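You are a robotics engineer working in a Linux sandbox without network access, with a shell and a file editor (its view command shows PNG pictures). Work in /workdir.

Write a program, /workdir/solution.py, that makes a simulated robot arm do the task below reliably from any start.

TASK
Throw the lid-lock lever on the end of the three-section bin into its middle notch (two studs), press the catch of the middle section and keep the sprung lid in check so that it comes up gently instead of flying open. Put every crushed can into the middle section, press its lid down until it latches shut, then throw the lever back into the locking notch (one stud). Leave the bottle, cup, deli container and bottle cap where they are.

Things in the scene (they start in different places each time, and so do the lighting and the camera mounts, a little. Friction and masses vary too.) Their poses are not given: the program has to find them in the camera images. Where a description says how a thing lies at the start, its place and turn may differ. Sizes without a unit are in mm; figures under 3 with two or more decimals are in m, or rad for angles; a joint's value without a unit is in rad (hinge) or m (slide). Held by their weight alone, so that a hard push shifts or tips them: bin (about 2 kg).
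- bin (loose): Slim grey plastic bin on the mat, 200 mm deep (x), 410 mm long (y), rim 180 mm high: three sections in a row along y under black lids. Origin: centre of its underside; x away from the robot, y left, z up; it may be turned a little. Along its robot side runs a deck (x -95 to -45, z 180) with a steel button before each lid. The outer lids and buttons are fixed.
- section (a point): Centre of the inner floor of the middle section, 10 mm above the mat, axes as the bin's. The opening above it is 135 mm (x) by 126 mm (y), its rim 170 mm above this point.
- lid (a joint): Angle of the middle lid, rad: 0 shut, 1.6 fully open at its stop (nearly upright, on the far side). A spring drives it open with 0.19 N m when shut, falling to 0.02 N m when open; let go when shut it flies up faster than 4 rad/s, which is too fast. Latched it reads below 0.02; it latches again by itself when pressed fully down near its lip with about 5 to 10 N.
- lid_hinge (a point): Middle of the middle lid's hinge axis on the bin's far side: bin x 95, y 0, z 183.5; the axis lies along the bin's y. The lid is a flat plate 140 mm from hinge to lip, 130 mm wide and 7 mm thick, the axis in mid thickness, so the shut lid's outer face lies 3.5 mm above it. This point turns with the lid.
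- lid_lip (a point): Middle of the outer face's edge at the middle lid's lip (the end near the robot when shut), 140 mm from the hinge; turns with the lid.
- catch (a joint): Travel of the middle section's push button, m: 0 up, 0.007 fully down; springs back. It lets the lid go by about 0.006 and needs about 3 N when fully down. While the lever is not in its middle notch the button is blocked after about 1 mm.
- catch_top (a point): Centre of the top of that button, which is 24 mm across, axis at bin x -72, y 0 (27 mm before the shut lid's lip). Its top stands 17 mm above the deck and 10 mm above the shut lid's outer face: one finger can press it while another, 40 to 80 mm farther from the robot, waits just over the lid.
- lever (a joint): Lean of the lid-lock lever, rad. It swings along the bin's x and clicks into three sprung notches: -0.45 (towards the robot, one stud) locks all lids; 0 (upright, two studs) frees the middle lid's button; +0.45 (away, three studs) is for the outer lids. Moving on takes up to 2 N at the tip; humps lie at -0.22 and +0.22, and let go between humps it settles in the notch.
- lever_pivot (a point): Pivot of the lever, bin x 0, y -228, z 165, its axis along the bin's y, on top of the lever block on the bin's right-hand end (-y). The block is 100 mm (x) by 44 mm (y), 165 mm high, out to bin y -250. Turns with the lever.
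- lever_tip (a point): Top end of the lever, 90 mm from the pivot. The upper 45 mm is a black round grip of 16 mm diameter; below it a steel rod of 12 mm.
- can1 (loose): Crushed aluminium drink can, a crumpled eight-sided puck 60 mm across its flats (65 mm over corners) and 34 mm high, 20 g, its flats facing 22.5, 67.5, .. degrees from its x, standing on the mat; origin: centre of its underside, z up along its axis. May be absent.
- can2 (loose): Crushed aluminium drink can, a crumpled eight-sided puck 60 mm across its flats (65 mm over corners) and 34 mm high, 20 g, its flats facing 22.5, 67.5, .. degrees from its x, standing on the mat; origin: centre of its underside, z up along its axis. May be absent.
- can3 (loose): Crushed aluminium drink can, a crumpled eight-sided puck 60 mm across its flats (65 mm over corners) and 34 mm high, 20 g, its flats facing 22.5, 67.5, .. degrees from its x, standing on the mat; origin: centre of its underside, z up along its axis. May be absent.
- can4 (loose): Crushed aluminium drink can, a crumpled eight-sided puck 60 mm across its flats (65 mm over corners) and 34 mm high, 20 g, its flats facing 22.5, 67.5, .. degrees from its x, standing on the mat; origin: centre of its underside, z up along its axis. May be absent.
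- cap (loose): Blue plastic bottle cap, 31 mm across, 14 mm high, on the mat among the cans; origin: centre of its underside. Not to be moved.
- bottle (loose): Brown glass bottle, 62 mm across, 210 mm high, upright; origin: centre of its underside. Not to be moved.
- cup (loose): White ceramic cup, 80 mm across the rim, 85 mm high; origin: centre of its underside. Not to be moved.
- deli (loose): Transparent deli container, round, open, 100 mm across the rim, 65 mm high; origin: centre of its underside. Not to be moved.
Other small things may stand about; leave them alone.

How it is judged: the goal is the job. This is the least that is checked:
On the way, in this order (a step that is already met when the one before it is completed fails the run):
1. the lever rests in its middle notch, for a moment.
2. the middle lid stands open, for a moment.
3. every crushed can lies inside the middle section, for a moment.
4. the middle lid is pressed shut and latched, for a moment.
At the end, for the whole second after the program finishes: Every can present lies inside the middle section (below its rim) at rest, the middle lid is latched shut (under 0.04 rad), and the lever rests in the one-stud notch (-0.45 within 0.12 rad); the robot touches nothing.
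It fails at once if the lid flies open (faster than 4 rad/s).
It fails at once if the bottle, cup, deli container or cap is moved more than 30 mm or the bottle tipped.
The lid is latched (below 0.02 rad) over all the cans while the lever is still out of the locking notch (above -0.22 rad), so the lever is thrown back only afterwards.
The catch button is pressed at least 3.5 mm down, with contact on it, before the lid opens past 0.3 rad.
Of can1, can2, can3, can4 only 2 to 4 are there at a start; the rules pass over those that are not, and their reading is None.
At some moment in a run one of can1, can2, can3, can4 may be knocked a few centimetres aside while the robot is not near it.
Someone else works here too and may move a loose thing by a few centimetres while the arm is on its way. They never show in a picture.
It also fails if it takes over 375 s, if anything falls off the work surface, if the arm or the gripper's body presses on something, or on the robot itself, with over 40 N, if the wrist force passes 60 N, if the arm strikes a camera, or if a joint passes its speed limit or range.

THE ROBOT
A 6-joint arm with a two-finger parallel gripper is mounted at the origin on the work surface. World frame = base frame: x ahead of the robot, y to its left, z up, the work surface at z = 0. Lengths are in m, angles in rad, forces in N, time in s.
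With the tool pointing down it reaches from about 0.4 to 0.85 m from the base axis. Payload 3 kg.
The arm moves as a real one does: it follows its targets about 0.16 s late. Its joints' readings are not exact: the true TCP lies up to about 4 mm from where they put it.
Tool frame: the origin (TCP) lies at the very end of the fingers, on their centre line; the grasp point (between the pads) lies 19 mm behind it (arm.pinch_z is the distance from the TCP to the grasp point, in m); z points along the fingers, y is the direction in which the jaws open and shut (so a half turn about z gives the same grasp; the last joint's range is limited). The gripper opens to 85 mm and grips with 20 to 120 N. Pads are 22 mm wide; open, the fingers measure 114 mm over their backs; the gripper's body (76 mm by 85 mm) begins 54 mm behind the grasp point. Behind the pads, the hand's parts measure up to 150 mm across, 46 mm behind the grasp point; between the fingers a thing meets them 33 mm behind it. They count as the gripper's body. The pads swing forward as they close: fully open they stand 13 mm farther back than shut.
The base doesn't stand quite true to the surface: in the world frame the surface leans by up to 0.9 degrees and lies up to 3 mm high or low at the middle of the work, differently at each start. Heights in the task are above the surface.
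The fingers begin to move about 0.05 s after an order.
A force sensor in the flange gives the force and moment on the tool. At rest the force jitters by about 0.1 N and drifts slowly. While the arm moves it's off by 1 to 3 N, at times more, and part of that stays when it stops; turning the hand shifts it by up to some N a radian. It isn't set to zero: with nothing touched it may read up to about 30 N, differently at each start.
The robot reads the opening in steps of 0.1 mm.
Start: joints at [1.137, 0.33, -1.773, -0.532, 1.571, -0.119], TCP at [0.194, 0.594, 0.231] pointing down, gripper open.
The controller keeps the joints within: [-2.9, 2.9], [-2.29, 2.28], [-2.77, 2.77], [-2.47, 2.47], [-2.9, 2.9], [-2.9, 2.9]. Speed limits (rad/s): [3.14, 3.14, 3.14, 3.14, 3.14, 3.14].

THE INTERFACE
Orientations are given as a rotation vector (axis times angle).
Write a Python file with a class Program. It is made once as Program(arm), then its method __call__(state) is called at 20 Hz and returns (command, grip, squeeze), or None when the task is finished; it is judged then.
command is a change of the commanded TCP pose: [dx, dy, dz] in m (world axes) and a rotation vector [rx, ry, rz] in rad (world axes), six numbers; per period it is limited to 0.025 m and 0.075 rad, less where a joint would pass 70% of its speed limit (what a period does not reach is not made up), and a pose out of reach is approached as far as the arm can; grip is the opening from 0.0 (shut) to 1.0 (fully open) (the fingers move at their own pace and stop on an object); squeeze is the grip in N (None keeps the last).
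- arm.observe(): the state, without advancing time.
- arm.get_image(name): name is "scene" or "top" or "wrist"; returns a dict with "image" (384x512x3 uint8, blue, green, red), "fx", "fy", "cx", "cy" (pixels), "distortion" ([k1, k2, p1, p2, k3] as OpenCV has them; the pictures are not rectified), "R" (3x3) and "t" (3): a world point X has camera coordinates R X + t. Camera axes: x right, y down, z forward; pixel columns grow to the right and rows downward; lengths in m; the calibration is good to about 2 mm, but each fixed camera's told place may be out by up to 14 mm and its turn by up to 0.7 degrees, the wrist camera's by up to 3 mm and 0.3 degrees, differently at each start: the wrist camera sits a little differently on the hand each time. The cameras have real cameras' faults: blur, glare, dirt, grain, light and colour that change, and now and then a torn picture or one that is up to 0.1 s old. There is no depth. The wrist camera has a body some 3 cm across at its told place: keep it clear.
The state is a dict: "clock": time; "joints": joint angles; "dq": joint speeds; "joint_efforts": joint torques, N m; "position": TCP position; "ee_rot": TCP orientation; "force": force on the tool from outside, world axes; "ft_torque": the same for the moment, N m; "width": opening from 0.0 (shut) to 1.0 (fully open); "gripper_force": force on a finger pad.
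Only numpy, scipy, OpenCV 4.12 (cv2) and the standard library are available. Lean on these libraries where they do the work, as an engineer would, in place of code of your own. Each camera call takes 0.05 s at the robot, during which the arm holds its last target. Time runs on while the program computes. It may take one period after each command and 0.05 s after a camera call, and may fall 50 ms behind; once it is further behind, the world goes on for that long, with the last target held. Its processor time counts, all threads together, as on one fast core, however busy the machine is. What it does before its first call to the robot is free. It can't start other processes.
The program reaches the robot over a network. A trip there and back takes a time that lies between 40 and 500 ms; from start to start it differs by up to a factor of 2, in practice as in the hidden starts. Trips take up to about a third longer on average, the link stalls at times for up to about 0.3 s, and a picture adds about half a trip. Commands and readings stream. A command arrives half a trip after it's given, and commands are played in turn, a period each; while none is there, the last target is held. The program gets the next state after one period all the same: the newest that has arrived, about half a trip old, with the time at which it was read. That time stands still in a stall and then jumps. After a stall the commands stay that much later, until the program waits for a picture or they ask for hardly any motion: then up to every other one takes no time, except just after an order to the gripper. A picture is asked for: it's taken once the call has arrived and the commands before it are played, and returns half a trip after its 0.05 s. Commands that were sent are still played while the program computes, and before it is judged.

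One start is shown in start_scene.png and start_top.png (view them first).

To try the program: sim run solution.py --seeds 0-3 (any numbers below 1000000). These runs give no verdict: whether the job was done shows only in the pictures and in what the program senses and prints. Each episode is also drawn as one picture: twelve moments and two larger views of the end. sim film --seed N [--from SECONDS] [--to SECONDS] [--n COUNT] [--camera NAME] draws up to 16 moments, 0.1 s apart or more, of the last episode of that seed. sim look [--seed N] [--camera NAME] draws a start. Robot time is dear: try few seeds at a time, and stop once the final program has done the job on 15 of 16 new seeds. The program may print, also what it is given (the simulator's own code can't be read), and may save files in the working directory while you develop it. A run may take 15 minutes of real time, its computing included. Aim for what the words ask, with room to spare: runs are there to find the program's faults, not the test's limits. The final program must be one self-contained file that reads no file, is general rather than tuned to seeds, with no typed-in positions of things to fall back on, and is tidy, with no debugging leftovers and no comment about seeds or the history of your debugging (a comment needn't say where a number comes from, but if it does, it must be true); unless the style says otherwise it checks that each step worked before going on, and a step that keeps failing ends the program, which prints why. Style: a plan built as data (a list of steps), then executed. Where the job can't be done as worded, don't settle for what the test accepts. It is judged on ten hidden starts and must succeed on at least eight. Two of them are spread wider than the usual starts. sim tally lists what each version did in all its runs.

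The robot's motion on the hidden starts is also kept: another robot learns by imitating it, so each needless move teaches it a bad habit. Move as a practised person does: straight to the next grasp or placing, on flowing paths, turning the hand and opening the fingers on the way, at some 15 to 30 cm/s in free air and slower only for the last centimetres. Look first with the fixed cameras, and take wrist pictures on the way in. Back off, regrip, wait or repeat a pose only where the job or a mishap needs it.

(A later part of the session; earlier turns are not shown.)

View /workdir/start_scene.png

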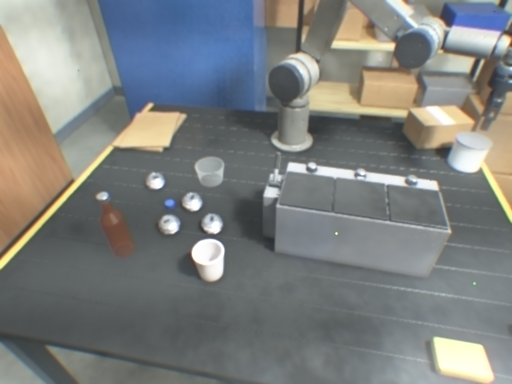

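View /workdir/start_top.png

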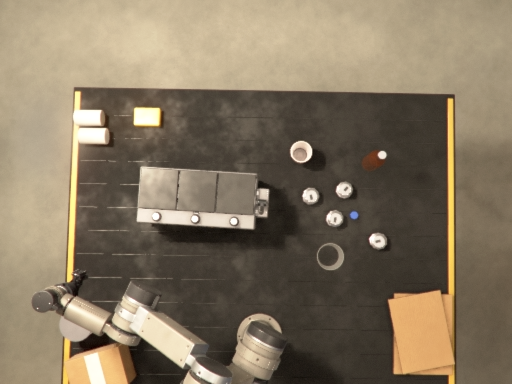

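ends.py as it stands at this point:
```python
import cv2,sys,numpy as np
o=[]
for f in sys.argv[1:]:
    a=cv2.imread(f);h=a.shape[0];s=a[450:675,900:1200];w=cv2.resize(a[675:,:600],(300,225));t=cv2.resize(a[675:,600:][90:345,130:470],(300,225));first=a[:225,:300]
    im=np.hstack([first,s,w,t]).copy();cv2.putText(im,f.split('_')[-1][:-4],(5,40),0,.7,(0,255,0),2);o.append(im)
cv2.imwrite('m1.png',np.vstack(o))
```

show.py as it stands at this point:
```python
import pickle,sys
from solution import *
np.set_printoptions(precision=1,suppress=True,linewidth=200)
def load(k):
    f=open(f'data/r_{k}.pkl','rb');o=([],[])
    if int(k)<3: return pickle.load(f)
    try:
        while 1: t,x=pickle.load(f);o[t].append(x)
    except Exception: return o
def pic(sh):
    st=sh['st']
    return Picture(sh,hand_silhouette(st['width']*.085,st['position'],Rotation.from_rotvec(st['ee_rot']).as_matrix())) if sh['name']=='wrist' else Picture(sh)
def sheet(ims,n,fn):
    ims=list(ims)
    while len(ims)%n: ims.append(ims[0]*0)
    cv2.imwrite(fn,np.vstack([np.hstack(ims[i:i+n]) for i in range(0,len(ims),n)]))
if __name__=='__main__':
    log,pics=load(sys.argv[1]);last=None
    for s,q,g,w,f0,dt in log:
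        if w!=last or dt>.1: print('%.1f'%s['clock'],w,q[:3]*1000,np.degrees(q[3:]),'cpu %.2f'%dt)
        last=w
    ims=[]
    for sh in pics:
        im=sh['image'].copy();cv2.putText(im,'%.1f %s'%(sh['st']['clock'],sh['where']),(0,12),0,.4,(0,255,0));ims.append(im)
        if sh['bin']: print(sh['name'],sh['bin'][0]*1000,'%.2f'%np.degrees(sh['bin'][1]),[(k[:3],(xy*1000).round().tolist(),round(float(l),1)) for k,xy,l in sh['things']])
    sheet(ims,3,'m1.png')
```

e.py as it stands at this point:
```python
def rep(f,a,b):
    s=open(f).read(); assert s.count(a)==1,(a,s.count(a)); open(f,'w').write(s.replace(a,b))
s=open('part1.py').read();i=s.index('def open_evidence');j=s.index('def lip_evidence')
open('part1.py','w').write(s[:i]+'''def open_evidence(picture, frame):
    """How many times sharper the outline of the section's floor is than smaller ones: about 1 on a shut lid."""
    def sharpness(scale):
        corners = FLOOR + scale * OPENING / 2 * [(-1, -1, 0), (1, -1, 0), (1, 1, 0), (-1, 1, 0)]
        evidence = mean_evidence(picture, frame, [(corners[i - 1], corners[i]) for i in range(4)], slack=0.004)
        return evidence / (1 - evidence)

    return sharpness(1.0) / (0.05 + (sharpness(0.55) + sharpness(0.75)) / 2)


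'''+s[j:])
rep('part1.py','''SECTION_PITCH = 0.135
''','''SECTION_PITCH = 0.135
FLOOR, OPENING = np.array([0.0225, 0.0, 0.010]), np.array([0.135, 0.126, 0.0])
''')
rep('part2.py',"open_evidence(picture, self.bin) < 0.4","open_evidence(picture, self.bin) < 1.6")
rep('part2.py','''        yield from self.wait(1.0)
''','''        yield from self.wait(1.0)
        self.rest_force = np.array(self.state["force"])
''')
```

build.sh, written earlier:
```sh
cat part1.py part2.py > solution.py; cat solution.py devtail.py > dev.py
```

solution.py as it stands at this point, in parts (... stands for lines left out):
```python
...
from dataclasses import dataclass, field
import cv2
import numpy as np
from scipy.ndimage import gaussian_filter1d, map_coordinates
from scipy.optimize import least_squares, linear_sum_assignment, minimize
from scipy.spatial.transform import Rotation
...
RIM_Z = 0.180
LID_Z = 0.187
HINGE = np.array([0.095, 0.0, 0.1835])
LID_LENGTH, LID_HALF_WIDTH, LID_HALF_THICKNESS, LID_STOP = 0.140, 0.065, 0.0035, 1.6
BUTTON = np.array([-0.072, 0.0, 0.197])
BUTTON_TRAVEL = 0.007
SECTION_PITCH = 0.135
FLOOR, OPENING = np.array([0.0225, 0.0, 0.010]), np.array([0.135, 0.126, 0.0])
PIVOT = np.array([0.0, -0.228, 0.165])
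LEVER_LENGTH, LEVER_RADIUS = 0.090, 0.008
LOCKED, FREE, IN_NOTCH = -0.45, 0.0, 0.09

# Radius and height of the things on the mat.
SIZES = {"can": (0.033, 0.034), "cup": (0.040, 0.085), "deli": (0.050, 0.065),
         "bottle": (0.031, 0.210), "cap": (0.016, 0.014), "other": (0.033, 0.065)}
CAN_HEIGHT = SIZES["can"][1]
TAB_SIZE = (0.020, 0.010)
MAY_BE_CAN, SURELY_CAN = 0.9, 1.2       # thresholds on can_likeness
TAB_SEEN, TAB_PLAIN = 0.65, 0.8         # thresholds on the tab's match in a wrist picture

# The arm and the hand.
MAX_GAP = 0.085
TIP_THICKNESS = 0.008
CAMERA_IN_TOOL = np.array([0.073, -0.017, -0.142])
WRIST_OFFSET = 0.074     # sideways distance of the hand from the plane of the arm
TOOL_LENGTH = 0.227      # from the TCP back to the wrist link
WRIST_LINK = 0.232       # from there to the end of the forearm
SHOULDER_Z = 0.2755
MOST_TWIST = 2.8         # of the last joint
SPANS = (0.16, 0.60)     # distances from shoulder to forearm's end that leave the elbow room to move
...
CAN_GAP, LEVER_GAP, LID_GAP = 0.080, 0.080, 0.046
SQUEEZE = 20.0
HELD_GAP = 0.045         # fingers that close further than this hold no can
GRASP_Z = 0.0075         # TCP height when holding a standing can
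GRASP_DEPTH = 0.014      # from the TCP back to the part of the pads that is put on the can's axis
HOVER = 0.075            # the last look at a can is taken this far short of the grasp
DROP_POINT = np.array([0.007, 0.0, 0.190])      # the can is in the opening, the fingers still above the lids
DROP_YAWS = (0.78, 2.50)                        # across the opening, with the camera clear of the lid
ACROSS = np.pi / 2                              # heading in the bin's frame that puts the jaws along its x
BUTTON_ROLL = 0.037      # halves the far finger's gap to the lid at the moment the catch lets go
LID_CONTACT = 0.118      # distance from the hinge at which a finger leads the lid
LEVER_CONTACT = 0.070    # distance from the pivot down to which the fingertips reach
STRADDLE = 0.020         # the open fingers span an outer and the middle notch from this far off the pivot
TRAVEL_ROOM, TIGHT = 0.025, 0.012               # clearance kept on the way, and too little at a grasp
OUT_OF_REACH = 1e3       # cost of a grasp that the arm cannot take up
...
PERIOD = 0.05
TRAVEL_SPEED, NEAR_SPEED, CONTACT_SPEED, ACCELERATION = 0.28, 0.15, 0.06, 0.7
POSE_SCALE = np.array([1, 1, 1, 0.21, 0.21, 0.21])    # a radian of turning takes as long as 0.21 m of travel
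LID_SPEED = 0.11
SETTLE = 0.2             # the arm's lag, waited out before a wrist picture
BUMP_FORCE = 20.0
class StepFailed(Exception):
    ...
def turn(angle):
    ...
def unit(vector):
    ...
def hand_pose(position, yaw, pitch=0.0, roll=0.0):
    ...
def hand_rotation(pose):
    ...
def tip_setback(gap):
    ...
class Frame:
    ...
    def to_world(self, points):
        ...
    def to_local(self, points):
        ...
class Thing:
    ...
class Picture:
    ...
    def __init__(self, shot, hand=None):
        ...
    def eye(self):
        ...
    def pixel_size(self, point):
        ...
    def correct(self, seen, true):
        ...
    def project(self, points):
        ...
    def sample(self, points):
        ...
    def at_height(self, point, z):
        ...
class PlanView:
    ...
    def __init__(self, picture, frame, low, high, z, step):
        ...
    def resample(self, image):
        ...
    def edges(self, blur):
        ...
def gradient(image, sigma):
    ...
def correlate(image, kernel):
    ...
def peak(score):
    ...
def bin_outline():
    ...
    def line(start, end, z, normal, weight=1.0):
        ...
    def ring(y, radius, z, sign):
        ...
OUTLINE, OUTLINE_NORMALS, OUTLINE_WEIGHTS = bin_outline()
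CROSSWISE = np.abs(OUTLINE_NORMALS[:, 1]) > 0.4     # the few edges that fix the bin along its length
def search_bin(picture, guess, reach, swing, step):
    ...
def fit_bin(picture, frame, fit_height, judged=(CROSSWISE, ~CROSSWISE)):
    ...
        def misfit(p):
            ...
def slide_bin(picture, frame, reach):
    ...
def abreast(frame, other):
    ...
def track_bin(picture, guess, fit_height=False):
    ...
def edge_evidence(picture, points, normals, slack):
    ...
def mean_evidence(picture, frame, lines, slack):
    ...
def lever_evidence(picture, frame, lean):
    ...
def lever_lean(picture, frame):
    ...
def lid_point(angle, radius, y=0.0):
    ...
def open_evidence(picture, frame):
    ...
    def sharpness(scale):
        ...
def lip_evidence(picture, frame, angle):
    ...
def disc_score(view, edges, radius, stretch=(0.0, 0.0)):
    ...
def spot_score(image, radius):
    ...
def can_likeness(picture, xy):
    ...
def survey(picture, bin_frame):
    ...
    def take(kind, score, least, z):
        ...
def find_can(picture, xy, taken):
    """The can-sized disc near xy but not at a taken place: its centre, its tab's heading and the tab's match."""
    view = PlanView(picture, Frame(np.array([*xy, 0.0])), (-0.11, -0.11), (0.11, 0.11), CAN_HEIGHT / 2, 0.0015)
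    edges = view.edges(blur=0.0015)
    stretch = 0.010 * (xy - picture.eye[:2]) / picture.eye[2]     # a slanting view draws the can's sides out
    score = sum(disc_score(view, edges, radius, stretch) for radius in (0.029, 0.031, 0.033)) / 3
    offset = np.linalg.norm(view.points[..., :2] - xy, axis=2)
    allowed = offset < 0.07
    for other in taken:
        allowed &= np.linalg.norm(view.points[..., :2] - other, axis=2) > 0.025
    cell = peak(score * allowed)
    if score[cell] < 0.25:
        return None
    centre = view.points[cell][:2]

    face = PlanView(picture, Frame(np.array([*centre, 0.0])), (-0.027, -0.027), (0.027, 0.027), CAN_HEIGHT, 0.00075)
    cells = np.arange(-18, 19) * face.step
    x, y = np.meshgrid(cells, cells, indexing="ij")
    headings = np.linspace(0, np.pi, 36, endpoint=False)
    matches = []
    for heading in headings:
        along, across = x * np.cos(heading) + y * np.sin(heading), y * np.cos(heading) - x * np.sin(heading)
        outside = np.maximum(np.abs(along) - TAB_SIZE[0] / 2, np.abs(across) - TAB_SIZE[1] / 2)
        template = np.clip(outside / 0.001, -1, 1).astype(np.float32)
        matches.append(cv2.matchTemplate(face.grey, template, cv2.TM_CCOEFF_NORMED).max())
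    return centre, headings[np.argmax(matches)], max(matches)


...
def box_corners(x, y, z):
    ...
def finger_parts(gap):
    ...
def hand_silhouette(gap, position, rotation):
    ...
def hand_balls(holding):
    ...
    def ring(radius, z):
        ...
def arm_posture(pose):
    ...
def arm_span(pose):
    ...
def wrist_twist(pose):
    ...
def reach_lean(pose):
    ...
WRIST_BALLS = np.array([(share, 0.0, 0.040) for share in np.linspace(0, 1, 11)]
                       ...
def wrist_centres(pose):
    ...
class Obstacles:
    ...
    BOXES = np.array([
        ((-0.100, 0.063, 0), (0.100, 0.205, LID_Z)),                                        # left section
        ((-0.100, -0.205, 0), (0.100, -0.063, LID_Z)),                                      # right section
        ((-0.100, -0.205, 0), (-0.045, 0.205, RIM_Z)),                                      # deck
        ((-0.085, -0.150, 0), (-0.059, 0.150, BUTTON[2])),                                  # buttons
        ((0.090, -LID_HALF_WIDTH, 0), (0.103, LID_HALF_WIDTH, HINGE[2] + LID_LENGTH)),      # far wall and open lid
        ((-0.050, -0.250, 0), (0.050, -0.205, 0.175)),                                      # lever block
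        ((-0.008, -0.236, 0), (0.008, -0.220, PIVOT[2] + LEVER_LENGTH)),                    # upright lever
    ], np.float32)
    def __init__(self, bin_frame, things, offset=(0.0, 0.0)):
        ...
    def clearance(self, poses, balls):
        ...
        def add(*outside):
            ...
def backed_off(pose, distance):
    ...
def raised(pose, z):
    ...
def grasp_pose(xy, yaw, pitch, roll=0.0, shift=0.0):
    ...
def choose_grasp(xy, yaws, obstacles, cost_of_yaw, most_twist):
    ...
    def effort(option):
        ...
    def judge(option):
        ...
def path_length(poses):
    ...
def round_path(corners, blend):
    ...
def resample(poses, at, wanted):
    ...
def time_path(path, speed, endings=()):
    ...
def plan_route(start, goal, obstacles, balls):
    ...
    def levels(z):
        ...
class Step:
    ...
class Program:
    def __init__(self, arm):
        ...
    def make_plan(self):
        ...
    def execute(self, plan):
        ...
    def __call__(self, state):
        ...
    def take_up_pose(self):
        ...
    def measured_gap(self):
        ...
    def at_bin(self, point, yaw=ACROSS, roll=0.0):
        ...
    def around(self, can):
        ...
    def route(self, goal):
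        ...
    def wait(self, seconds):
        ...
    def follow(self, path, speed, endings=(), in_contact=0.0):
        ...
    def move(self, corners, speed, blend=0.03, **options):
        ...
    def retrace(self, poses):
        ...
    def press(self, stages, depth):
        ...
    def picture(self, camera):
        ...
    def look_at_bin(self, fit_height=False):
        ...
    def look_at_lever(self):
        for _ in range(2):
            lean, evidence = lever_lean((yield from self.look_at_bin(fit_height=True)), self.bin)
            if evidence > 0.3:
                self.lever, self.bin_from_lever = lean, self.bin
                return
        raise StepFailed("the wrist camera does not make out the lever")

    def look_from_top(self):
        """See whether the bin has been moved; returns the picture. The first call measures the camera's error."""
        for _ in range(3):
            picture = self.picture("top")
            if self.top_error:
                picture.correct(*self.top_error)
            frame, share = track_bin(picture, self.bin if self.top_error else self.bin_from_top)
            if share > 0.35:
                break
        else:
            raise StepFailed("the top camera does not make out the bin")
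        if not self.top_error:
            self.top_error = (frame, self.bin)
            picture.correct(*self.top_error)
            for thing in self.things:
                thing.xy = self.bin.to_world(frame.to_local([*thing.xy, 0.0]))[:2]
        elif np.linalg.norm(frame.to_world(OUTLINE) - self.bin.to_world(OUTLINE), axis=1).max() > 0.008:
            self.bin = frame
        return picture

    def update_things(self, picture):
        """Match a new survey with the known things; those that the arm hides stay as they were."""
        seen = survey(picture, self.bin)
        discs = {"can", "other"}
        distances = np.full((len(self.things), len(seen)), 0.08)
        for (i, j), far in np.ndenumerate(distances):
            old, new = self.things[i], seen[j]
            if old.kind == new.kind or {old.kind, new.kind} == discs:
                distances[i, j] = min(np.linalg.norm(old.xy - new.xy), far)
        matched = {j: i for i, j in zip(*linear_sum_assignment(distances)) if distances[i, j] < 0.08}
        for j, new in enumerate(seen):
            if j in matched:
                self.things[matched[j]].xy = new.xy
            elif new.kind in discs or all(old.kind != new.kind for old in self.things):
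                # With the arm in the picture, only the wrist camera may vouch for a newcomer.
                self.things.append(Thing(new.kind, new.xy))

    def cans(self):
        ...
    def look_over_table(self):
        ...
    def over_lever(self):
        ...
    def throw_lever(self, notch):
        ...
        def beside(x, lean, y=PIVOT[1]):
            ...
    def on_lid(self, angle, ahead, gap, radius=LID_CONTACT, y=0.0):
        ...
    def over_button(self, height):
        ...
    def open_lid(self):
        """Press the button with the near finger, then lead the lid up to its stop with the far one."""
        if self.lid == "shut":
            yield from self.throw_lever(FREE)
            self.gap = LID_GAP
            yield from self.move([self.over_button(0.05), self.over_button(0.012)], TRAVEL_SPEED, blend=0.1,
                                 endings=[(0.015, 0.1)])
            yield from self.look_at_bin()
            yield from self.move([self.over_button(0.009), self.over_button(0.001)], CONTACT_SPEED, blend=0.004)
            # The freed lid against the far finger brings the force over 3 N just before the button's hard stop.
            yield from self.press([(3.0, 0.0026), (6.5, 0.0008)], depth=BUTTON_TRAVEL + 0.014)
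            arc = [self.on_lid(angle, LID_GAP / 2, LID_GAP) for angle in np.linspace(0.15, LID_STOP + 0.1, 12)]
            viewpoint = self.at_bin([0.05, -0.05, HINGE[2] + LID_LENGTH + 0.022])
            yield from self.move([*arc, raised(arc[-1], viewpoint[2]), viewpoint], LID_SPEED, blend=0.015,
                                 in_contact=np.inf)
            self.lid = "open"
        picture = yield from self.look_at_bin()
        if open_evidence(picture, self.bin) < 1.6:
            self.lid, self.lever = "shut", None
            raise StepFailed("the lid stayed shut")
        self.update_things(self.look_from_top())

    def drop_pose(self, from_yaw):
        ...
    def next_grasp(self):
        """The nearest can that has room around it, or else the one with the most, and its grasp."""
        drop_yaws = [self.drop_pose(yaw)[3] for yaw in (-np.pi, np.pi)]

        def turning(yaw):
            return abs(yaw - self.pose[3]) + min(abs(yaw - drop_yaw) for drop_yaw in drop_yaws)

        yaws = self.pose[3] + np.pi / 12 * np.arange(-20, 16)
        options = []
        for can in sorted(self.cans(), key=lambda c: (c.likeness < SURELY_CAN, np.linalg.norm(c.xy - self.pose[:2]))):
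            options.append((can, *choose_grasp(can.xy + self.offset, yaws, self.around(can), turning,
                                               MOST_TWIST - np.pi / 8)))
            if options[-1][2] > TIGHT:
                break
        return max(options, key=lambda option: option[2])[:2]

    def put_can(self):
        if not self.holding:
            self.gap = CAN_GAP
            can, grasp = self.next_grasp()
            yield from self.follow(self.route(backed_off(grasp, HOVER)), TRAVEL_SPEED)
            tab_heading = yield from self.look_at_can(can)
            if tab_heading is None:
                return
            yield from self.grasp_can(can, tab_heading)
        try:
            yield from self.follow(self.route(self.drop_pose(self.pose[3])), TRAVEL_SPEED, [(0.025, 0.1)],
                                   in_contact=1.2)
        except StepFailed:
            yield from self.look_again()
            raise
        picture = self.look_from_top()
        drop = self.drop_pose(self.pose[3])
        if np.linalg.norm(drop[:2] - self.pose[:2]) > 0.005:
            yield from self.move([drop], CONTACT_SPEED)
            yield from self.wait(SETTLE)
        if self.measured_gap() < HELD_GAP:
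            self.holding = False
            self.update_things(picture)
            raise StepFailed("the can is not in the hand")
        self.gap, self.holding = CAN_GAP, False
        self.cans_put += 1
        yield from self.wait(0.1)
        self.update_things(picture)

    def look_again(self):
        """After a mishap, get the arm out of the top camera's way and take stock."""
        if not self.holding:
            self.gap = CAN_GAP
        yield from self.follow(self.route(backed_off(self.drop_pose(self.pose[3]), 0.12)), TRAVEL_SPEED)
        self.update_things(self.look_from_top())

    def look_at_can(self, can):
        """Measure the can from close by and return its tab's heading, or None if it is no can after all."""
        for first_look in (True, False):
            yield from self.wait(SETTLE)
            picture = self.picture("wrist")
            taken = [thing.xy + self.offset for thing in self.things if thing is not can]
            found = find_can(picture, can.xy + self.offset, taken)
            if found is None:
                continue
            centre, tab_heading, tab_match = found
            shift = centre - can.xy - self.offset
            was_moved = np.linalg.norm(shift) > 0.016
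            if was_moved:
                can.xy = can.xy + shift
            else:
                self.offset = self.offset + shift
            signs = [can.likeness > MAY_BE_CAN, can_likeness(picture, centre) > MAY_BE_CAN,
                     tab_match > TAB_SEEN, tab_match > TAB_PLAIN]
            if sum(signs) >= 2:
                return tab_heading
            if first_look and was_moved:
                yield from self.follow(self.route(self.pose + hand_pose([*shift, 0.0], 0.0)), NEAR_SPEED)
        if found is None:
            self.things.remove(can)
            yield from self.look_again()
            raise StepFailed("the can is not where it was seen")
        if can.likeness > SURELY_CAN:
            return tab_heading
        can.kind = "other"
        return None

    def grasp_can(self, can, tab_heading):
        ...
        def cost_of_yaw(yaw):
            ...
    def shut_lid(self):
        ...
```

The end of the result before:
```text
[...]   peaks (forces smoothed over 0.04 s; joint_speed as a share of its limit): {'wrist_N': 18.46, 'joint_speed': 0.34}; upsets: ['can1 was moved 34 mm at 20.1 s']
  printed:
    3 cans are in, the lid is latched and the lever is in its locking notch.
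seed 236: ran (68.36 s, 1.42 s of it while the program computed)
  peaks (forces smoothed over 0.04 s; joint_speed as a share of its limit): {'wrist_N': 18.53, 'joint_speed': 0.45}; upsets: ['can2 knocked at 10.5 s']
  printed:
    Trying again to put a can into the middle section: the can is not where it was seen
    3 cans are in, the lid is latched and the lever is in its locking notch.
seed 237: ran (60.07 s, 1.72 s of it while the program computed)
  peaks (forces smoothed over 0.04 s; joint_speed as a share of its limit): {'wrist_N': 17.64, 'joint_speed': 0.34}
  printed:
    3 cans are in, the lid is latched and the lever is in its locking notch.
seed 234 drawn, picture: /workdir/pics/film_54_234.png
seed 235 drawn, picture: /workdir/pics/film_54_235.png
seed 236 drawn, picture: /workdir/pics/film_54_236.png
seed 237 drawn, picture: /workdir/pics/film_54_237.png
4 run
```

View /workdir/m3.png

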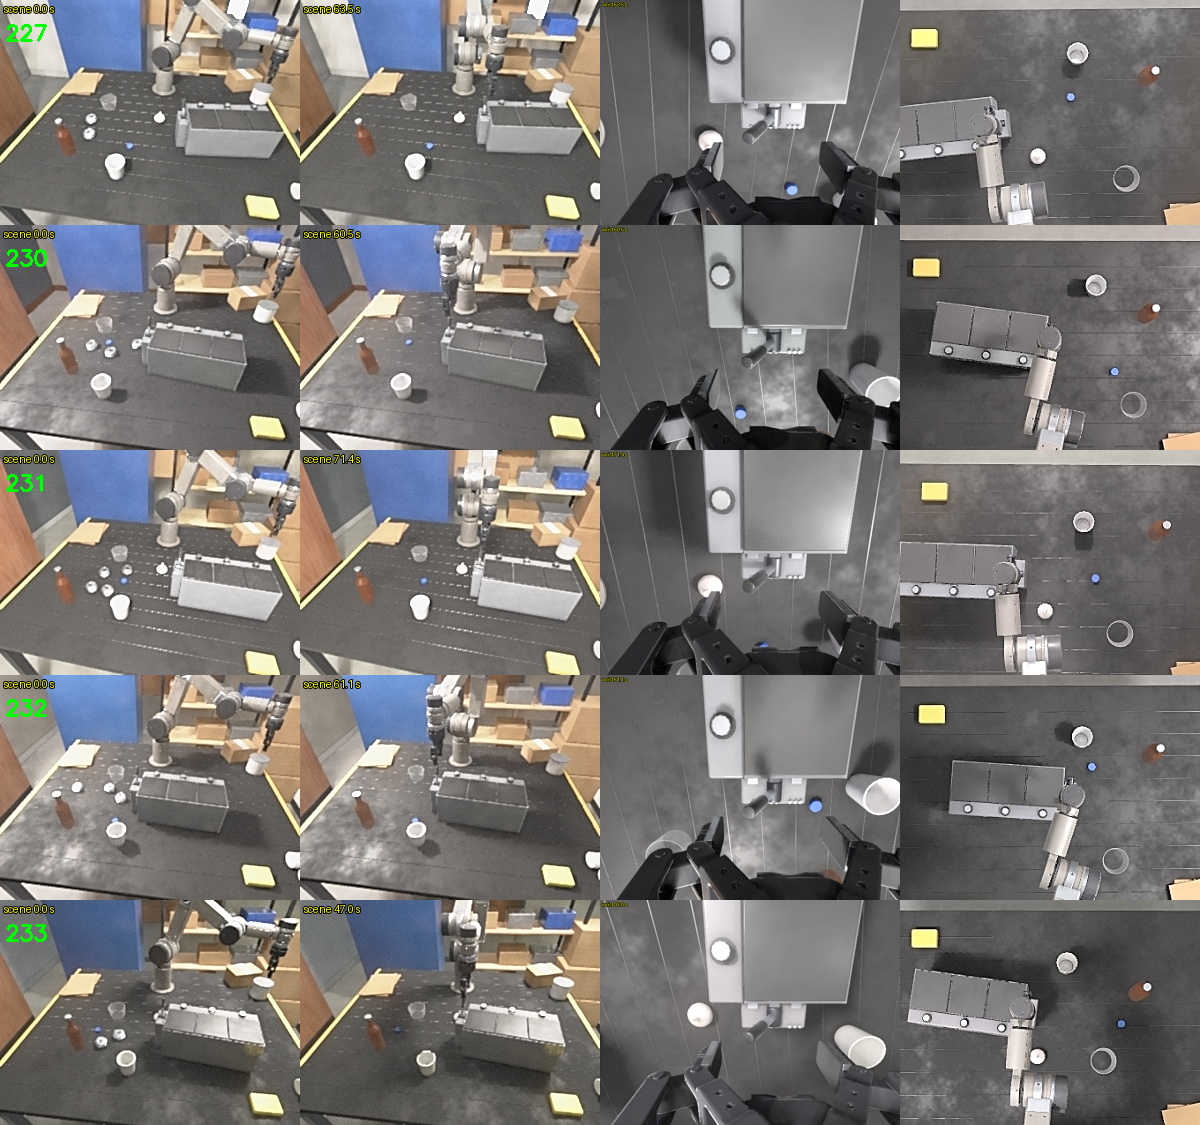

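```bash
cd /workdir && python3 ends.py pics/film_54_2*.png && cp m1.png m3.png; sim run dev.py --seeds 236; python3 checks.py 26 | grep -v lever; python3 show.py 26 | grep -E "^(top|wrist)"
```

View /workdir/m3.png

View /workdir/m1.png

```text
seed 236: ran (70.43 s, 1.54 s of it while the program computed)
  peaks (forces smoothed over 0.04 s; joint_speed as a share of its limit): {'wrist_N': 16.62, 'joint_speed': 0.45}; upsets: ['can2 knocked at 10.5 s']
  printed:
    log 26
    Trying again to put a can into the middle section: the can is not in the hand
    3 cans are in, the lid is latched and the lever is in its locking notch.
seed 236 drawn, picture: /workdir/pics/film_55_236.png
1 run
run 26 T 68.4
  10.1 open_lid q 0.86 0.86 d [2.5 1.7 0. ] 0.30 z 5.1 open 1.06 null 1.51
  17.5 open_lid q 0.78 0.78 d [-0.2 -2.1 -0. ] -0.24 z 5.1 open 15.19 null 0.97
  18.1 top q 0.65 [ 8.9 -7.3 -0. ] -0.27
  21.6 can can top like 3.17 (array([-8., -2.]), 'tab 0.92 like 1.57')
  26.9 top q 0.73 [ 8.7 -7.6 -0. ] -0.29
  30.9 can can top like 2.42 (array([-9.5, -3.5]), 'tab 0.95 like 1.77')
  36.7 top q 0.73 [ 8.7 -7.6 -0. ] -0.29
  41.3 can can top like 2.98 None
  42.0 can can top like 2.98 (array([-21.5,  50.5]), 'tab 0.36 like 0.00')
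  47.9 top q 0.77 [ 8.8 -7.6 -0. ] -0.29
  51.7 can can top like 0.00 (array([-12.5,  -3.5]), 'tab 0.95 like 1.73')
  57.5 top q 0.73 [ 8.7 -7.6 -0. ] -0.29
  65.3 shut_lid q 0.86 0.86 d [0.8 1.  0. ] 0.21 z 5.1 lip 0.89 0.10
   widths ['59.3', '59.3', '45.4', '59.4', '0.0']
wrist [594.6 196.5   0. ] -0.58 [('bot', [618.0, -445.0], 0.0), ('cap', [606.0, -176.0], 0.0), ('cup', [763.0, -206.0], 0.0), ('del', [286.0, -321.0], 0.0), ('oth', [376.0, -6.0], 0.5), ('can', [482.0, -282.0], 2.4), ('can', [397.0, -218.0], 3.2), ('can', [461.0, -416.0], 3.0)]
wrist [583.2 203.7   4.8] -0.37 [('bot', [618.0, -445.0], 0.0), ('cap', [606.0, -176.0], 0.0), ('cup', [763.0, -206.0], 0.0), ('del', [286.0, -321.0], 0.0), ('oth', [376.0, -6.0], 0.5), ('can', [482.0, -282.0], 2.4), ('can', [397.0, -218.0], 3.2), ('can', [461.0, -416.0], 3.0)]
wrist [583.  203.9   5.1] -0.34 [('bot', [618.0, -445.0], 0.0), ('cap', [606.0, -176.0], 0.0), ('cup', [763.0, -206.0], 0.0), ('del', [286.0, -321.0], 0.0), ('oth', [376.0, -6.0], 0.5), ('can', [482.0, -282.0], 2.4), ('can', [397.0, -218.0], 3.2), ('can', [461.0, -416.0], 3.0)]
wrist [585.5 205.6   5.1] -0.03 [('bot', [618.0, -445.0], 0.0), ('cap', [606.0, -176.0], 0.0), ('cup', [763.0, -206.0], 0.0), ('del', [286.0, -321.0], 0.0), ('oth', [376.0, -6.0], 0.5), ('can', [482.0, -282.0], 2.4), ('can', [397.0, -218.0], 3.2), ('can', [461.0, -416.0], 3.0)]
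top [585.3 203.5   5.1] -0.27 [('bot', [618.0, -445.0], 0.0), ('cap', [606.0, -176.0], 0.0), ('cup', [763.0, -206.0], 0.0), ('del', [286.0, -321.0], 0.0), ('oth', [376.0, -6.0], 0.5), ('can', [482.0, -282.0], 2.4), ('can', [397.0, -218.0], 3.2), ('can', [461.0, -416.0], 3.0)]
wrist [585.3 203.5   5.1] -0.27 [('bot', [614.0, -442.0], 0.0), ('cap', [599.0, -169.0], 0.0), ('cup', [756.0, -199.0], 0.0), ('del', [279.0, -314.0], 0.0), ('oth', [367.0, -1.0], 0.5), ('can', [475.0, -275.0], 2.4), ('can', [390.0, -215.0], 3.2), ('can', [454.0, -410.0], 3.0), ('can', [518.0, -360.0], 0.0)]
top [585.3 203.5   5.1] -0.27 [('bot', [614.0, -442.0], 0.0), ('cap', [599.0, -169.0], 0.0), ('cup', [756.0, -199.0], 0.0), ('del', [279.0, -314.0], 0.0), ('oth', [367.0, -1.0], 0.5), ('can', [475.0, -275.0], 2.4), ('can', [454.0, -410.0], 3.0), ('can', [518.0, -360.0], 0.0)]
wrist [585.3 203.5   5.1] -0.27 [('bot', [614.0, -442.0], 0.0), ('cap', [599.0, -169.0], 0.0), ('cup', [756.0, -199.0], 0.0), ('del', [279.0, -314.0], 0.0), ('oth', [366.0, -6.0], 0.5), ('can', [475.0, -275.0], 2.4), ('can', [454.0, -410.0], 3.0), ('can', [518.0, -360.0], 0.0)]
top [585.3 203.5   5.1] -0.27 [('bot', [614.0, -442.0], 0.0), ('cap', [599.0, -169.0], 0.0), ('cup', [756.0, -199.0], 0.0), ('del', [279.0, -314.0], 0.0), ('oth', [366.0, -6.0], 0.5), ('can', [454.0, -410.0], 3.0), ('can', [518.0, -360.0], 0.0)]
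wrist [585.3 203.5   5.1] -0.27 [('bot', [614.0, -442.0], 0.0), ('cap', [599.0, -169.0], 0.0), ('cup', [756.0, -199.0], 0.0), ('del', [279.0, -314.0], 0.0), ('oth', [366.0, -6.0], 0.5), ('can', [454.0, -410.0], 3.0), ('can', [518.0, -360.0], 0.0)]
wrist [585.3 203.5   5.1] -0.27 [('bot', [614.0, -442.0], 0.0), ('cap', [599.0, -169.0], 0.0), ('cup', [756.0, -199.0], 0.0), ('del', [279.0, -314.0], 0.0), ('oth', [366.0, -6.0], 0.5), ('can', [454.0, -410.0], 3.0), ('can', [518.0, -360.0], 0.0)]
top [585.3 203.5   5.1] -0.27 [('bot', [614.0, -442.0], 0.0), ('cap', [599.0, -169.0], 0.0), ('cup', [756.0, -199.0], 0.0), ('del', [279.0, -314.0], 0.0), ('oth', [366.0, -6.0], 0.5), ('can', [518.0, -360.0], 0.0)]
wrist [585.3 203.5   5.1] -0.27 [('bot', [611.0, -442.0], 0.0), ('cap', [599.0, -169.0], 0.0), ('cup', [756.0, -199.0], 0.0), ('del', [279.0, -314.0], 0.0), ('oth', [366.0, -3.0], 0.5), ('can', [518.0, -360.0], 0.0)]
top [585.3 203.5   5.1] -0.27 [('bot', [611.0, -442.0], 0.0), ('cap', [599.0, -169.0], 0.0), ('cup', [756.0, -199.0], 0.0), ('del', [279.0, -314.0], 0.0), ('oth', [366.0, -3.0], 0.5)]
wrist [585.3 203.5   5.1] -0.27 [('bot', [614.0, -442.0], 0.0), ('cap', [599.0, -169.0], 0.0), ('cup', [756.0, -199.0], 0.0), ('del', [279.0, -314.0], 0.0), ('oth', [369.0, -6.0], 0.5)]
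wrist [583.  203.9   5.1] -0.34 [('bot', [614.0, -442.0], 0.0), ('cap', [599.0, -169.0], 0.0), ('cup', [756.0, -199.0], 0.0), ('del', [279.0, -314.0], 0.0), ('oth', [369.0, -6.0], 0.5)]
```

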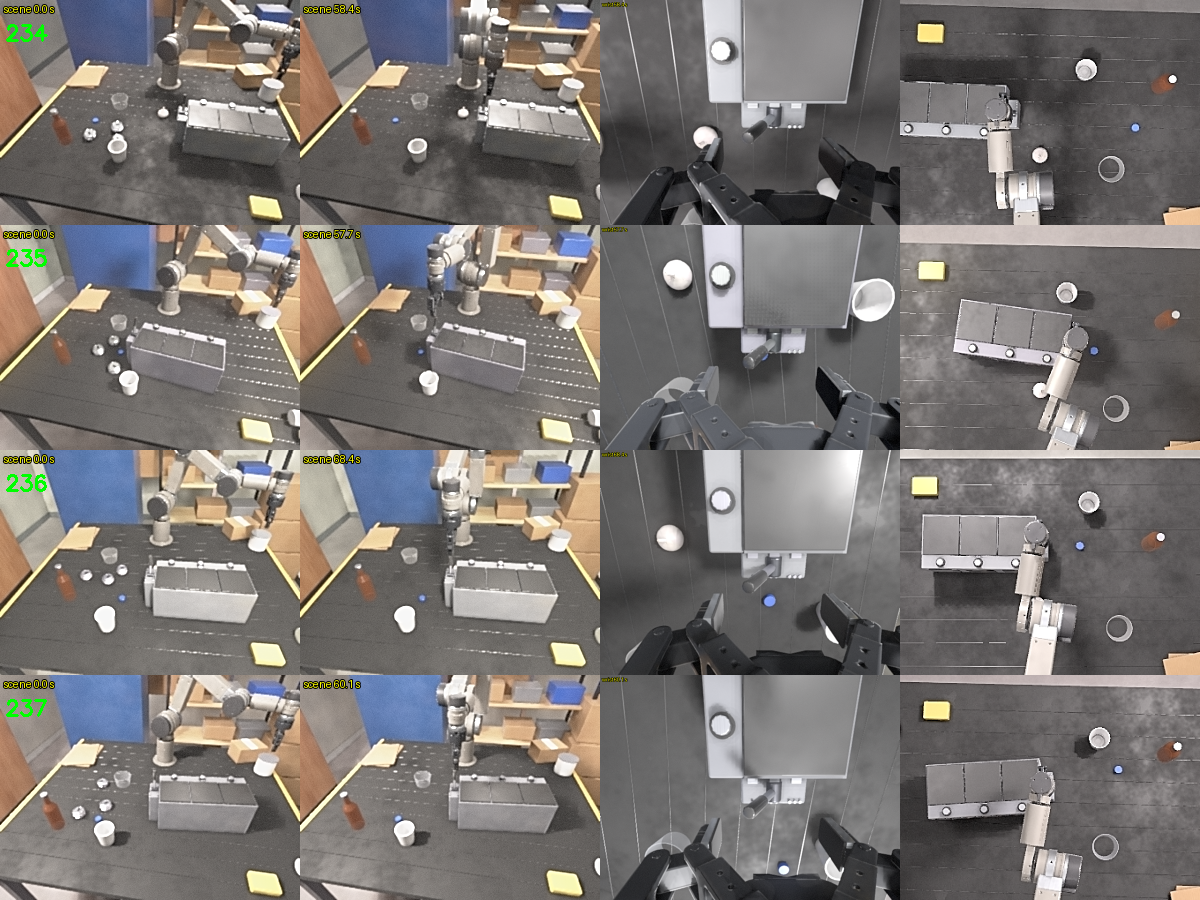

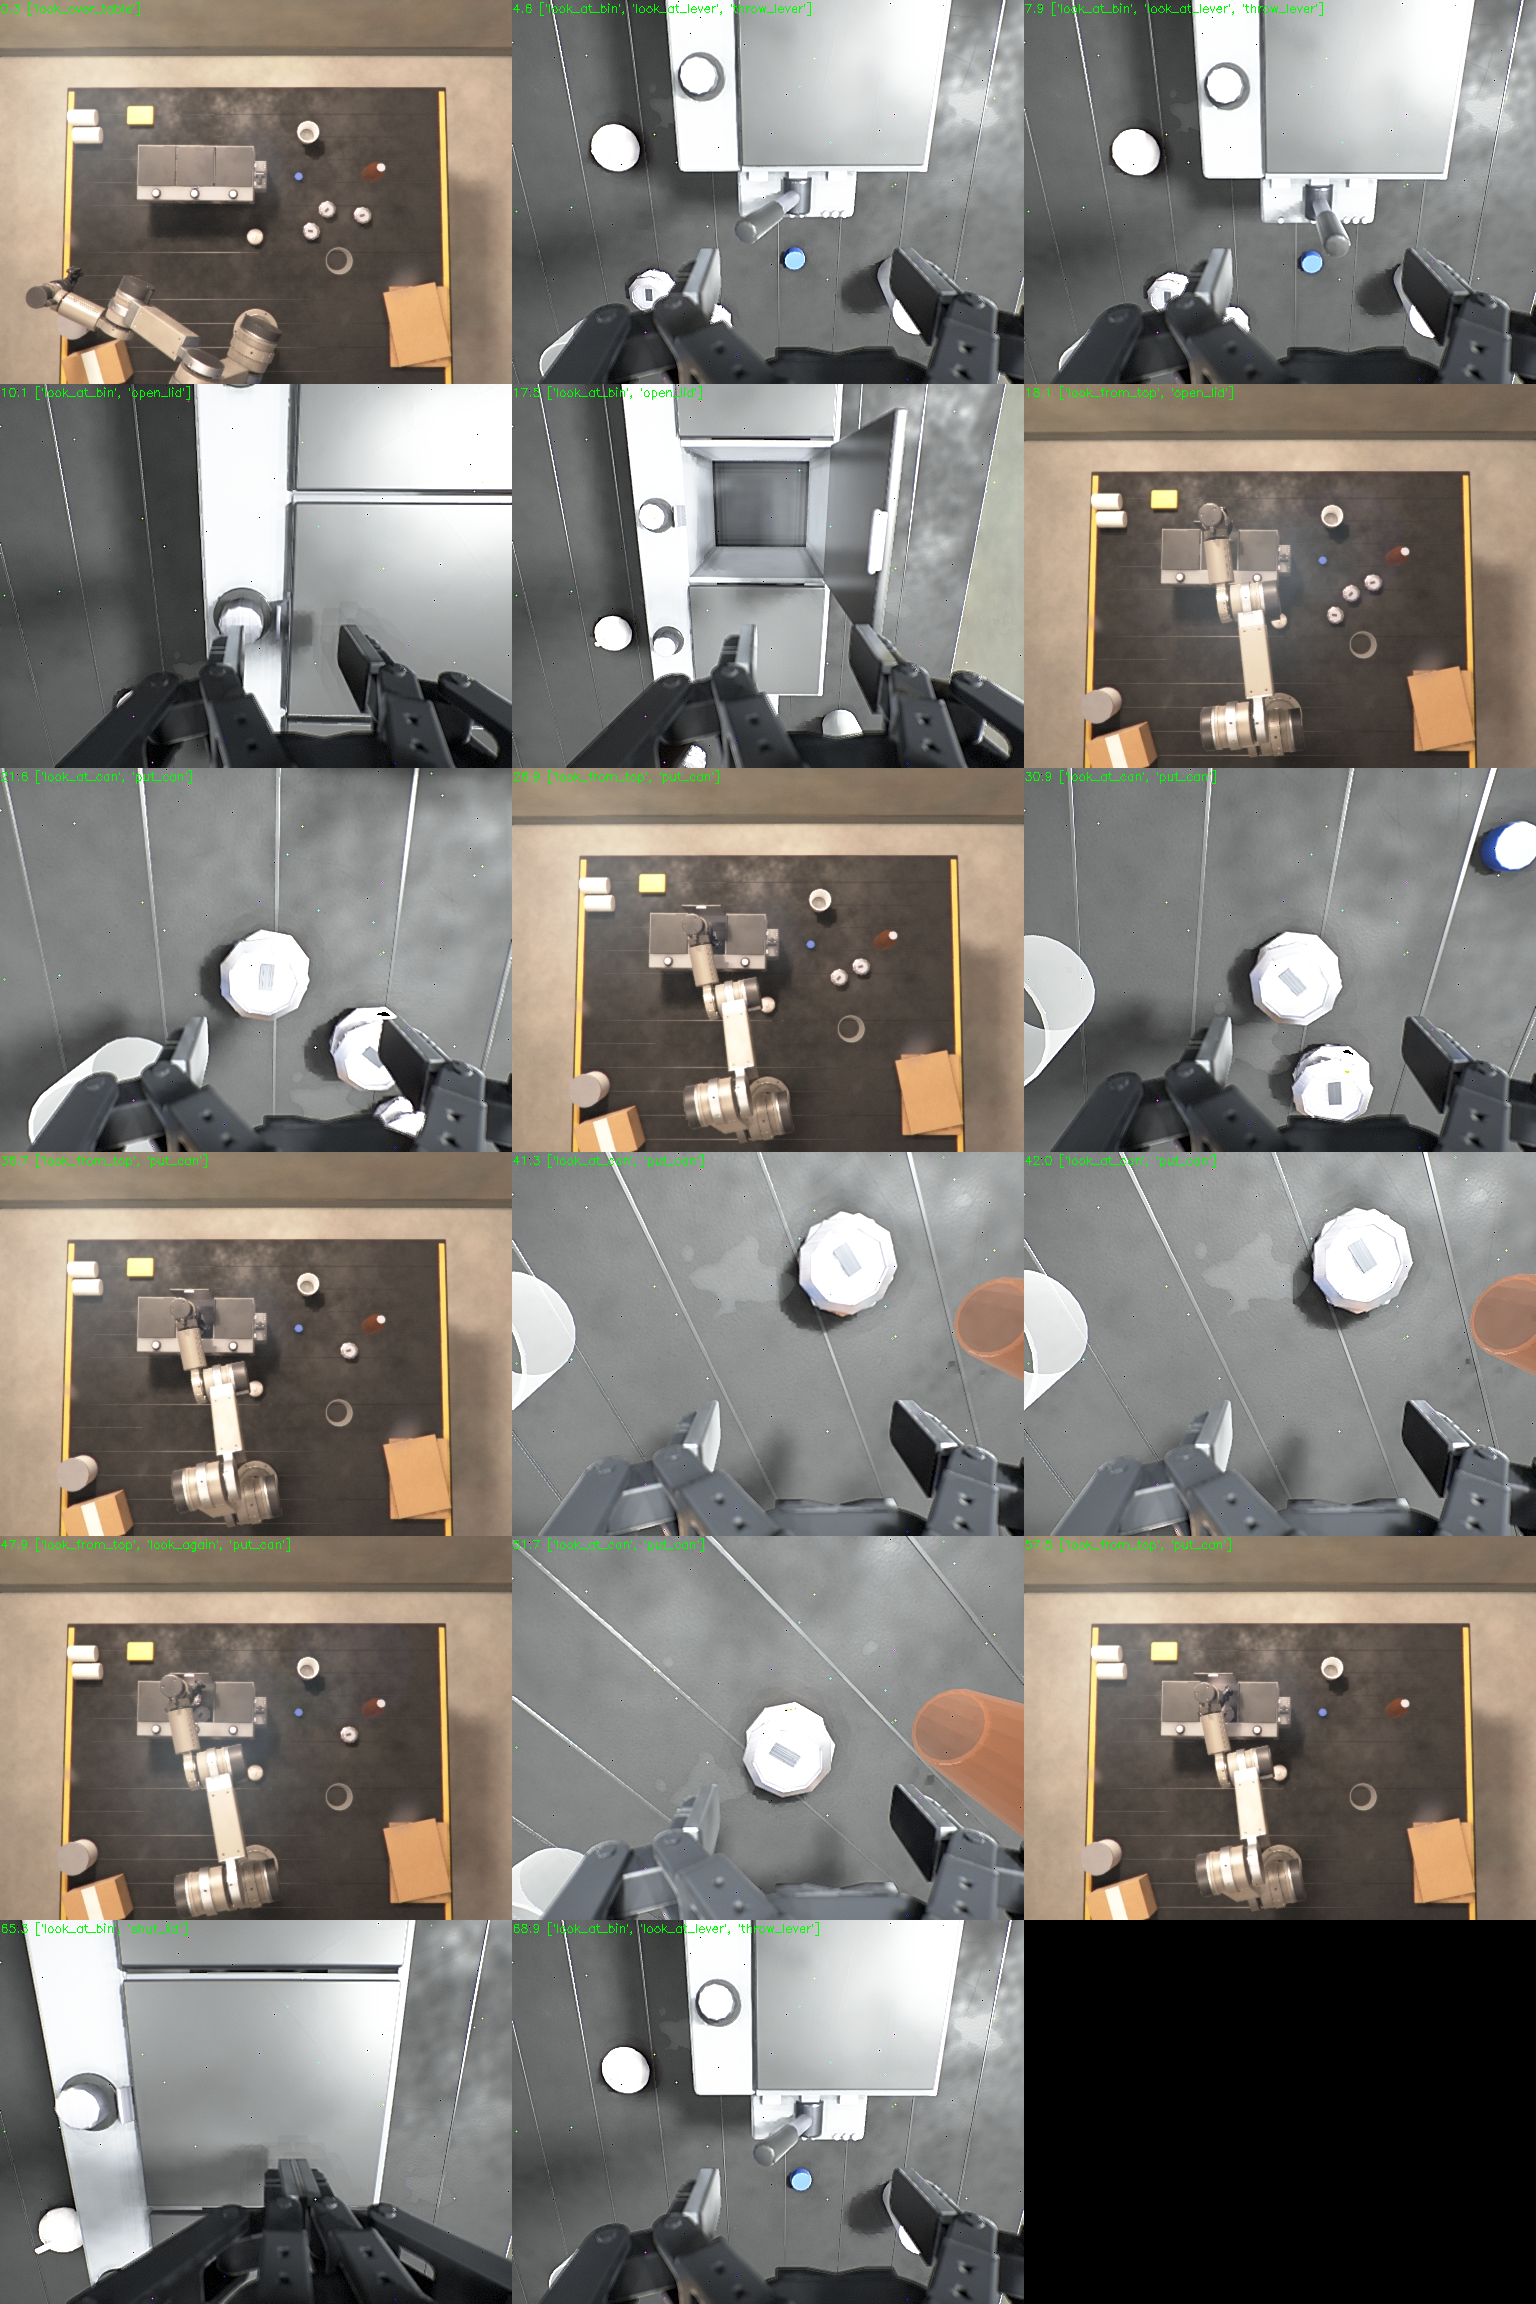

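```bash
cd /workdir && cat > t21.py <<'E'
from show import *
import solution as S,inspect
src=inspect.getsource(S.find_can).replace("    if score[cell] < 0.25:\n","    return score[cell],view.points[cell][:2]\n    if 0:\n");g=dict(vars(S));exec(src,g);fc=g['find_can']
T=[];J=[];rng=np.random.default_rng(0)
for k in range(8,27):
    log,pics=load(k)
    for sh in pics:
        if sh['where'][0]!='look_at_can': continue
        p=pic(sh);th=[Thing(*x) for x in sh['things']];c=min(th,key=lambda x:np.linalg.norm(x.xy-sh['st']['position'][:2]));tk=[x.xy for x in th if x is not c]
        s,xy=fc(p,c.xy,tk);T.append((round(float(s),2),k))
        # a ghost 10 cm off, the real can being known
        a=sh['st']['ee_rot'];d=Rotation.from_rotvec(a).as_matrix()[:2,0];s2,_=fc(p,xy+d*.06,tk+[xy]);J.append((round(float(s2),2),k))
print(sorted(T)[:14],len(T));print(sorted(J)[-14:])
E
python3 t21.py
```

```text
[(0.24, 26), (0.25, 26), (0.44, 10), (0.44, 14), (0.53, 10), (0.55, 14), (0.57, 25), (0.61, 10), (0.63, 14), (0.66, 14), (0.67, 10), (0.68, 13), (0.69, 13), (0.69, 20)] 57
[(0.35, 9), (0.36, 11), (0.36, 14), (0.37, 24), (0.38, 9), (0.38, 24), (0.42, 8), (0.42, 14), (0.42, 24), (0.45, 8), (0.45, 10), (0.46, 16), (0.46, 21), (0.47, 15)]
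```

```bash
cd /workdir && cat > e.py <<'E'
def rep(f,a,b):
    s=open(f).read(); assert s.count(a)==1,(a,s.count(a)); open(f,'w').write(s.replace(a,b))
rep('part1.py',"if score[cell] < 0.25:","if score[cell] < 0.3:")
rep('part1.py','''TAB_SEEN, TAB_PLAIN''','''LONGEST_KNOCK = 0.13                    # a thing found farther off than this is taken for another
TAB_SEEN, TAB_PLAIN''')
rep('part2.py',"len(seen)), 0.08)","len(seen)), LONGEST_KNOCK)")
rep('part2.py',"distances[i, j] < 0.08}","distances[i, j] < LONGEST_KNOCK}")
rep('part2.py','''                # With the arm in the picture, only the wrist camera may vouch for a newcomer.
                self.things.append(Thing(new.kind, new.xy))
''','''                # With the arm in the picture, the top camera alone cannot be sure of a newcomer.
                self.things.append(Thing(new.kind, new.xy, min(new.likeness, SURELY_CAN)))
''')
rep('part2.py',"(c.likeness < SURELY_CAN,","(c.likeness <= SURELY_CAN,")
rep('part2.py','''        for first_look in (True, False):
''','''        was_moved = False
        for first_look in (True, False):
''')
rep('part2.py','''            was_moved = np.linalg.norm(shift) > 0.016
            if was_moved:
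                can.xy = can.xy + shift
''','''            if np.linalg.norm(shift) > 0.016:
                can.xy, was_moved = can.xy + shift, True
''')
rep('part2.py','''        if found is None:
            self.things.remove(can)''','''        if found is None or was_moved:
            self.things.remove(can)''')
E
python3 e.py && sh build.sh && awk 'length>120{print FNR": "length}' solution.py; grep -n "def update_things" -A20 solution.py; grep -n "def look_at_can" -A36 solution.py; python3 - <<'E'
# replay the top-camera bookkeeping on saved runs: no known thing should jump unless it was knocked
from show import *
for k in range(8,27):
    log,pics=load(k);err=None;o=[]
    T=[s for s in pics if s['where'][0]=='look_from_top']
    if not T: continue
    f0=Frame(*pics[1]['bin'])
    for n,sh in enumerate(T):
        p=pic(sh);P=Program(None);P.bin=Frame(*sh['bin'])
        if err is None: err=(track_bin(p,f0)[0],P.bin);continue
        p.correct(*err);P.things=[Thing(a,b.copy(),c) for a,b,c in sh['things']];old=[t.xy for t in P.things];P.update_things(p)
        o+=[(t.kind,int(np.linalg.norm(t.xy-x)*1000)) for t,x in zip(P.things,old) if np.linalg.norm(t.xy-x)>.015]+[('new',t.kind) for t in P.things[len(old):]]
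    print(k,o)
E
```

```text
927:    def update_things(self, picture):
928-        """Match a new survey with the known things; those that the arm hides stay as they were."""
929-        seen = survey(picture, self.bin)
930-        discs = {"can", "other"}
931-        distances = np.full((len(self.things), len(seen)), LONGEST_KNOCK)
932-        for (i, j), far in np.ndenumerate(distances):
933-            old, new = self.things[i], seen[j]
934-            if old.kind == new.kind or {old.kind, new.kind} == discs:
935-                distances[i, j] = min(np.linalg.norm(old.xy - new.xy), far)
936-        matched = {j: i for i, j in zip(*linear_sum_assignment(distances)) if distances[i, j] < LONGEST_KNOCK}
937-        for j, new in enumerate(seen):
938-            if j in matched:
939-                self.things[matched[j]].xy = new.xy
940-            elif new.kind in discs or all(old.kind != new.kind for old in self.things):
941-                # With the arm in the picture, the top camera alone cannot be sure of a newcomer.
942-                self.things.append(Thing(new.kind, new.xy, min(new.likeness, SURELY_CAN)))
943-
944-    def cans(self):
945-        return [thing for thing in self.things if thing.kind == "can"]
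946-
947-    # ---- the steps
1087:    def look_at_can(self, can):
1088-        """Measure the can from close by and return its tab's heading, or None if it is no can after all."""
1089-        was_moved = False
1090-        for first_look in (True, False):
1091-            yield from self.wait(SETTLE)
1092-            picture = self.picture("wrist")
1093-            taken = [thing.xy + self.offset for thing in self.things if thing is not can]
1094-            found = find_can(picture, can.xy + self.offset, taken)
1095-            if found is None:
1096-                continue
1097-            centre, tab_heading, tab_match = found
1098-            shift = centre - can.xy - self.offset
1099-            if np.linalg.norm(shift) > 0.016:
1100-                can.xy, was_moved = can.xy + shift, True
1101-            else:
1102-                self.offset = self.offset + shift
1103-            signs = [can.likeness > MAY_BE_CAN, can_likeness(picture, centre) > MAY_BE_CAN,
1104-                     tab_match > TAB_SEEN, tab_match > TAB_PLAIN]
1105-            if sum(signs) >= 2:
1106-                return tab_heading
1107-            if first_look and was_moved:
1108-                yield from self.follow(self.route(self.pose + hand_pose([*shift, 0.0], 0.0)), NEAR_SPEED)
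1109-        if found is None or was_moved:
1110-            self.things.remove(can)
1111-            yield from self.look_again()
1112-            raise StepFailed("the can is not where it was seen")
1113-        if can.likeness > SURELY_CAN:
1114-            return tab_heading
1115-        can.kind = "other"
1116-        return None
1117-
1118-    def grasp_can(self, can, tab_heading):
1119-        """Close on the can, on two of its flats if there is room; the tab lies along the can's x axis."""
1120-        flats = tab_heading + np.pi / 8 + np.pi / 4 * np.arange(-9, 5)
1121-
1122-        def cost_of_yaw(yaw):
1123-            return 3 * abs(yaw - self.pose[3]) + 4 * np.abs(flats - yaw).min()
8 []
9 []
10 [('can', 22)]
11 []
12 []
13 [('can', 17), ('can', 52)]
14 [('can', 22)]
15 []
16 []
17 []
18 [('can', 43)]
19 [('can', 21)]
20 []
21 []
23 []
24 [('can', 23), ('can', 78)]
25 []
26 []
```

```bash
cd /workdir && cat > e.py <<'E'
def rep(f,a,b):
    s=open(f).read(); assert s.count(a)==1,(a,s.count(a)); open(f,'w').write(s.replace(a,b))
rep('part2.py','''        for (i, j), far in np.ndenumerate(distances):
            old, new = self.things[i], seen[j]
            if old.kind == new.kind or {old.kind, new.kind} == discs:
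                distances[i, j] = min(np.linalg.norm(old.xy - new.xy), far)
''','''        for i, j in np.ndindex(distances.shape):
            old, new = self.things[i], seen[j]
            apart = np.linalg.norm(old.xy - new.xy)
            if old.kind == new.kind or ({old.kind, new.kind} == discs and apart < LONGEST_KNOCK / 2):
                distances[i, j] = min(apart, LONGEST_KNOCK)
''')
E
python3 e.py && sh build.sh && md5sum solution.py; sim run solution.py --seeds 236,240-243
```

```text
bb534dc902b1c4f6d7cbf81b6d64901b  solution.py
seed 236: ran (60.01 s, 1.37 s of it while the program computed)
  peaks (forces smoothed over 0.04 s; joint_speed as a share of its limit): {'wrist_N': 17.68, 'joint_speed': 0.45}; upsets: ['can2 knocked at 10.5 s']
  printed:
    3 cans are in, the lid is latched and the lever is in its locking notch.
seed 240: ran (49.61 s, 1.51 s of it while the program computed)
  peaks (forces smoothed over 0.04 s; joint_speed as a share of its limit): {'wrist_N': 17.97, 'joint_speed': 0.35}
  printed:
    2 cans are in, the lid is latched and the lever is in its locking notch.
seed 241: ran (47.28 s, 1.61 s of it while the program computed)
  peaks (forces smoothed over 0.04 s; joint_speed as a share of its limit): {'wrist_N': 16.64, 'joint_speed': 0.45}; upsets: ['can3 knocked at 13.5 s']
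  printed:
    2 cans are in, the lid is latched and the lever is in its locking notch.
seed 242: ran (64.91 s, 1.44 s of it while the program computed)
  peaks (forces smoothed over 0.04 s; joint_speed as a share of its limit): {'wrist_N': 16.56, 'joint_speed': 0.33}; upsets: ['bin was moved 24 mm at 10.7 s', 'can2 knocked at 16.5 s']
  printed:
    Trying again to let the lid up gently: the lid stayed shut
    2 cans are in, the lid is latched and the lever is in its locking notch.
seed 243: ran (50.08 s, 1.36 s of it while the program computed)
  peaks (forces smoothed over 0.04 s; joint_speed as a share of its limit): {'wrist_N': 17.56, 'joint_speed': 0.34}; upsets: ['can1 knocked at 36.7 s']
  printed:
    2 cans are in, the lid is latched and the lever is in its locking notch.
seed 236 drawn, picture: /workdir/pics/film_60_236.png
seed 240 drawn, picture: /workdir/pics/film_60_240.png
seed 241 drawn, picture: /workdir/pics/film_60_241.png
seed 242 drawn, picture: /workdir/pics/film_60_242.png
seed 243 drawn, picture: /workdir/pics/film_60_243.png
5 run
```

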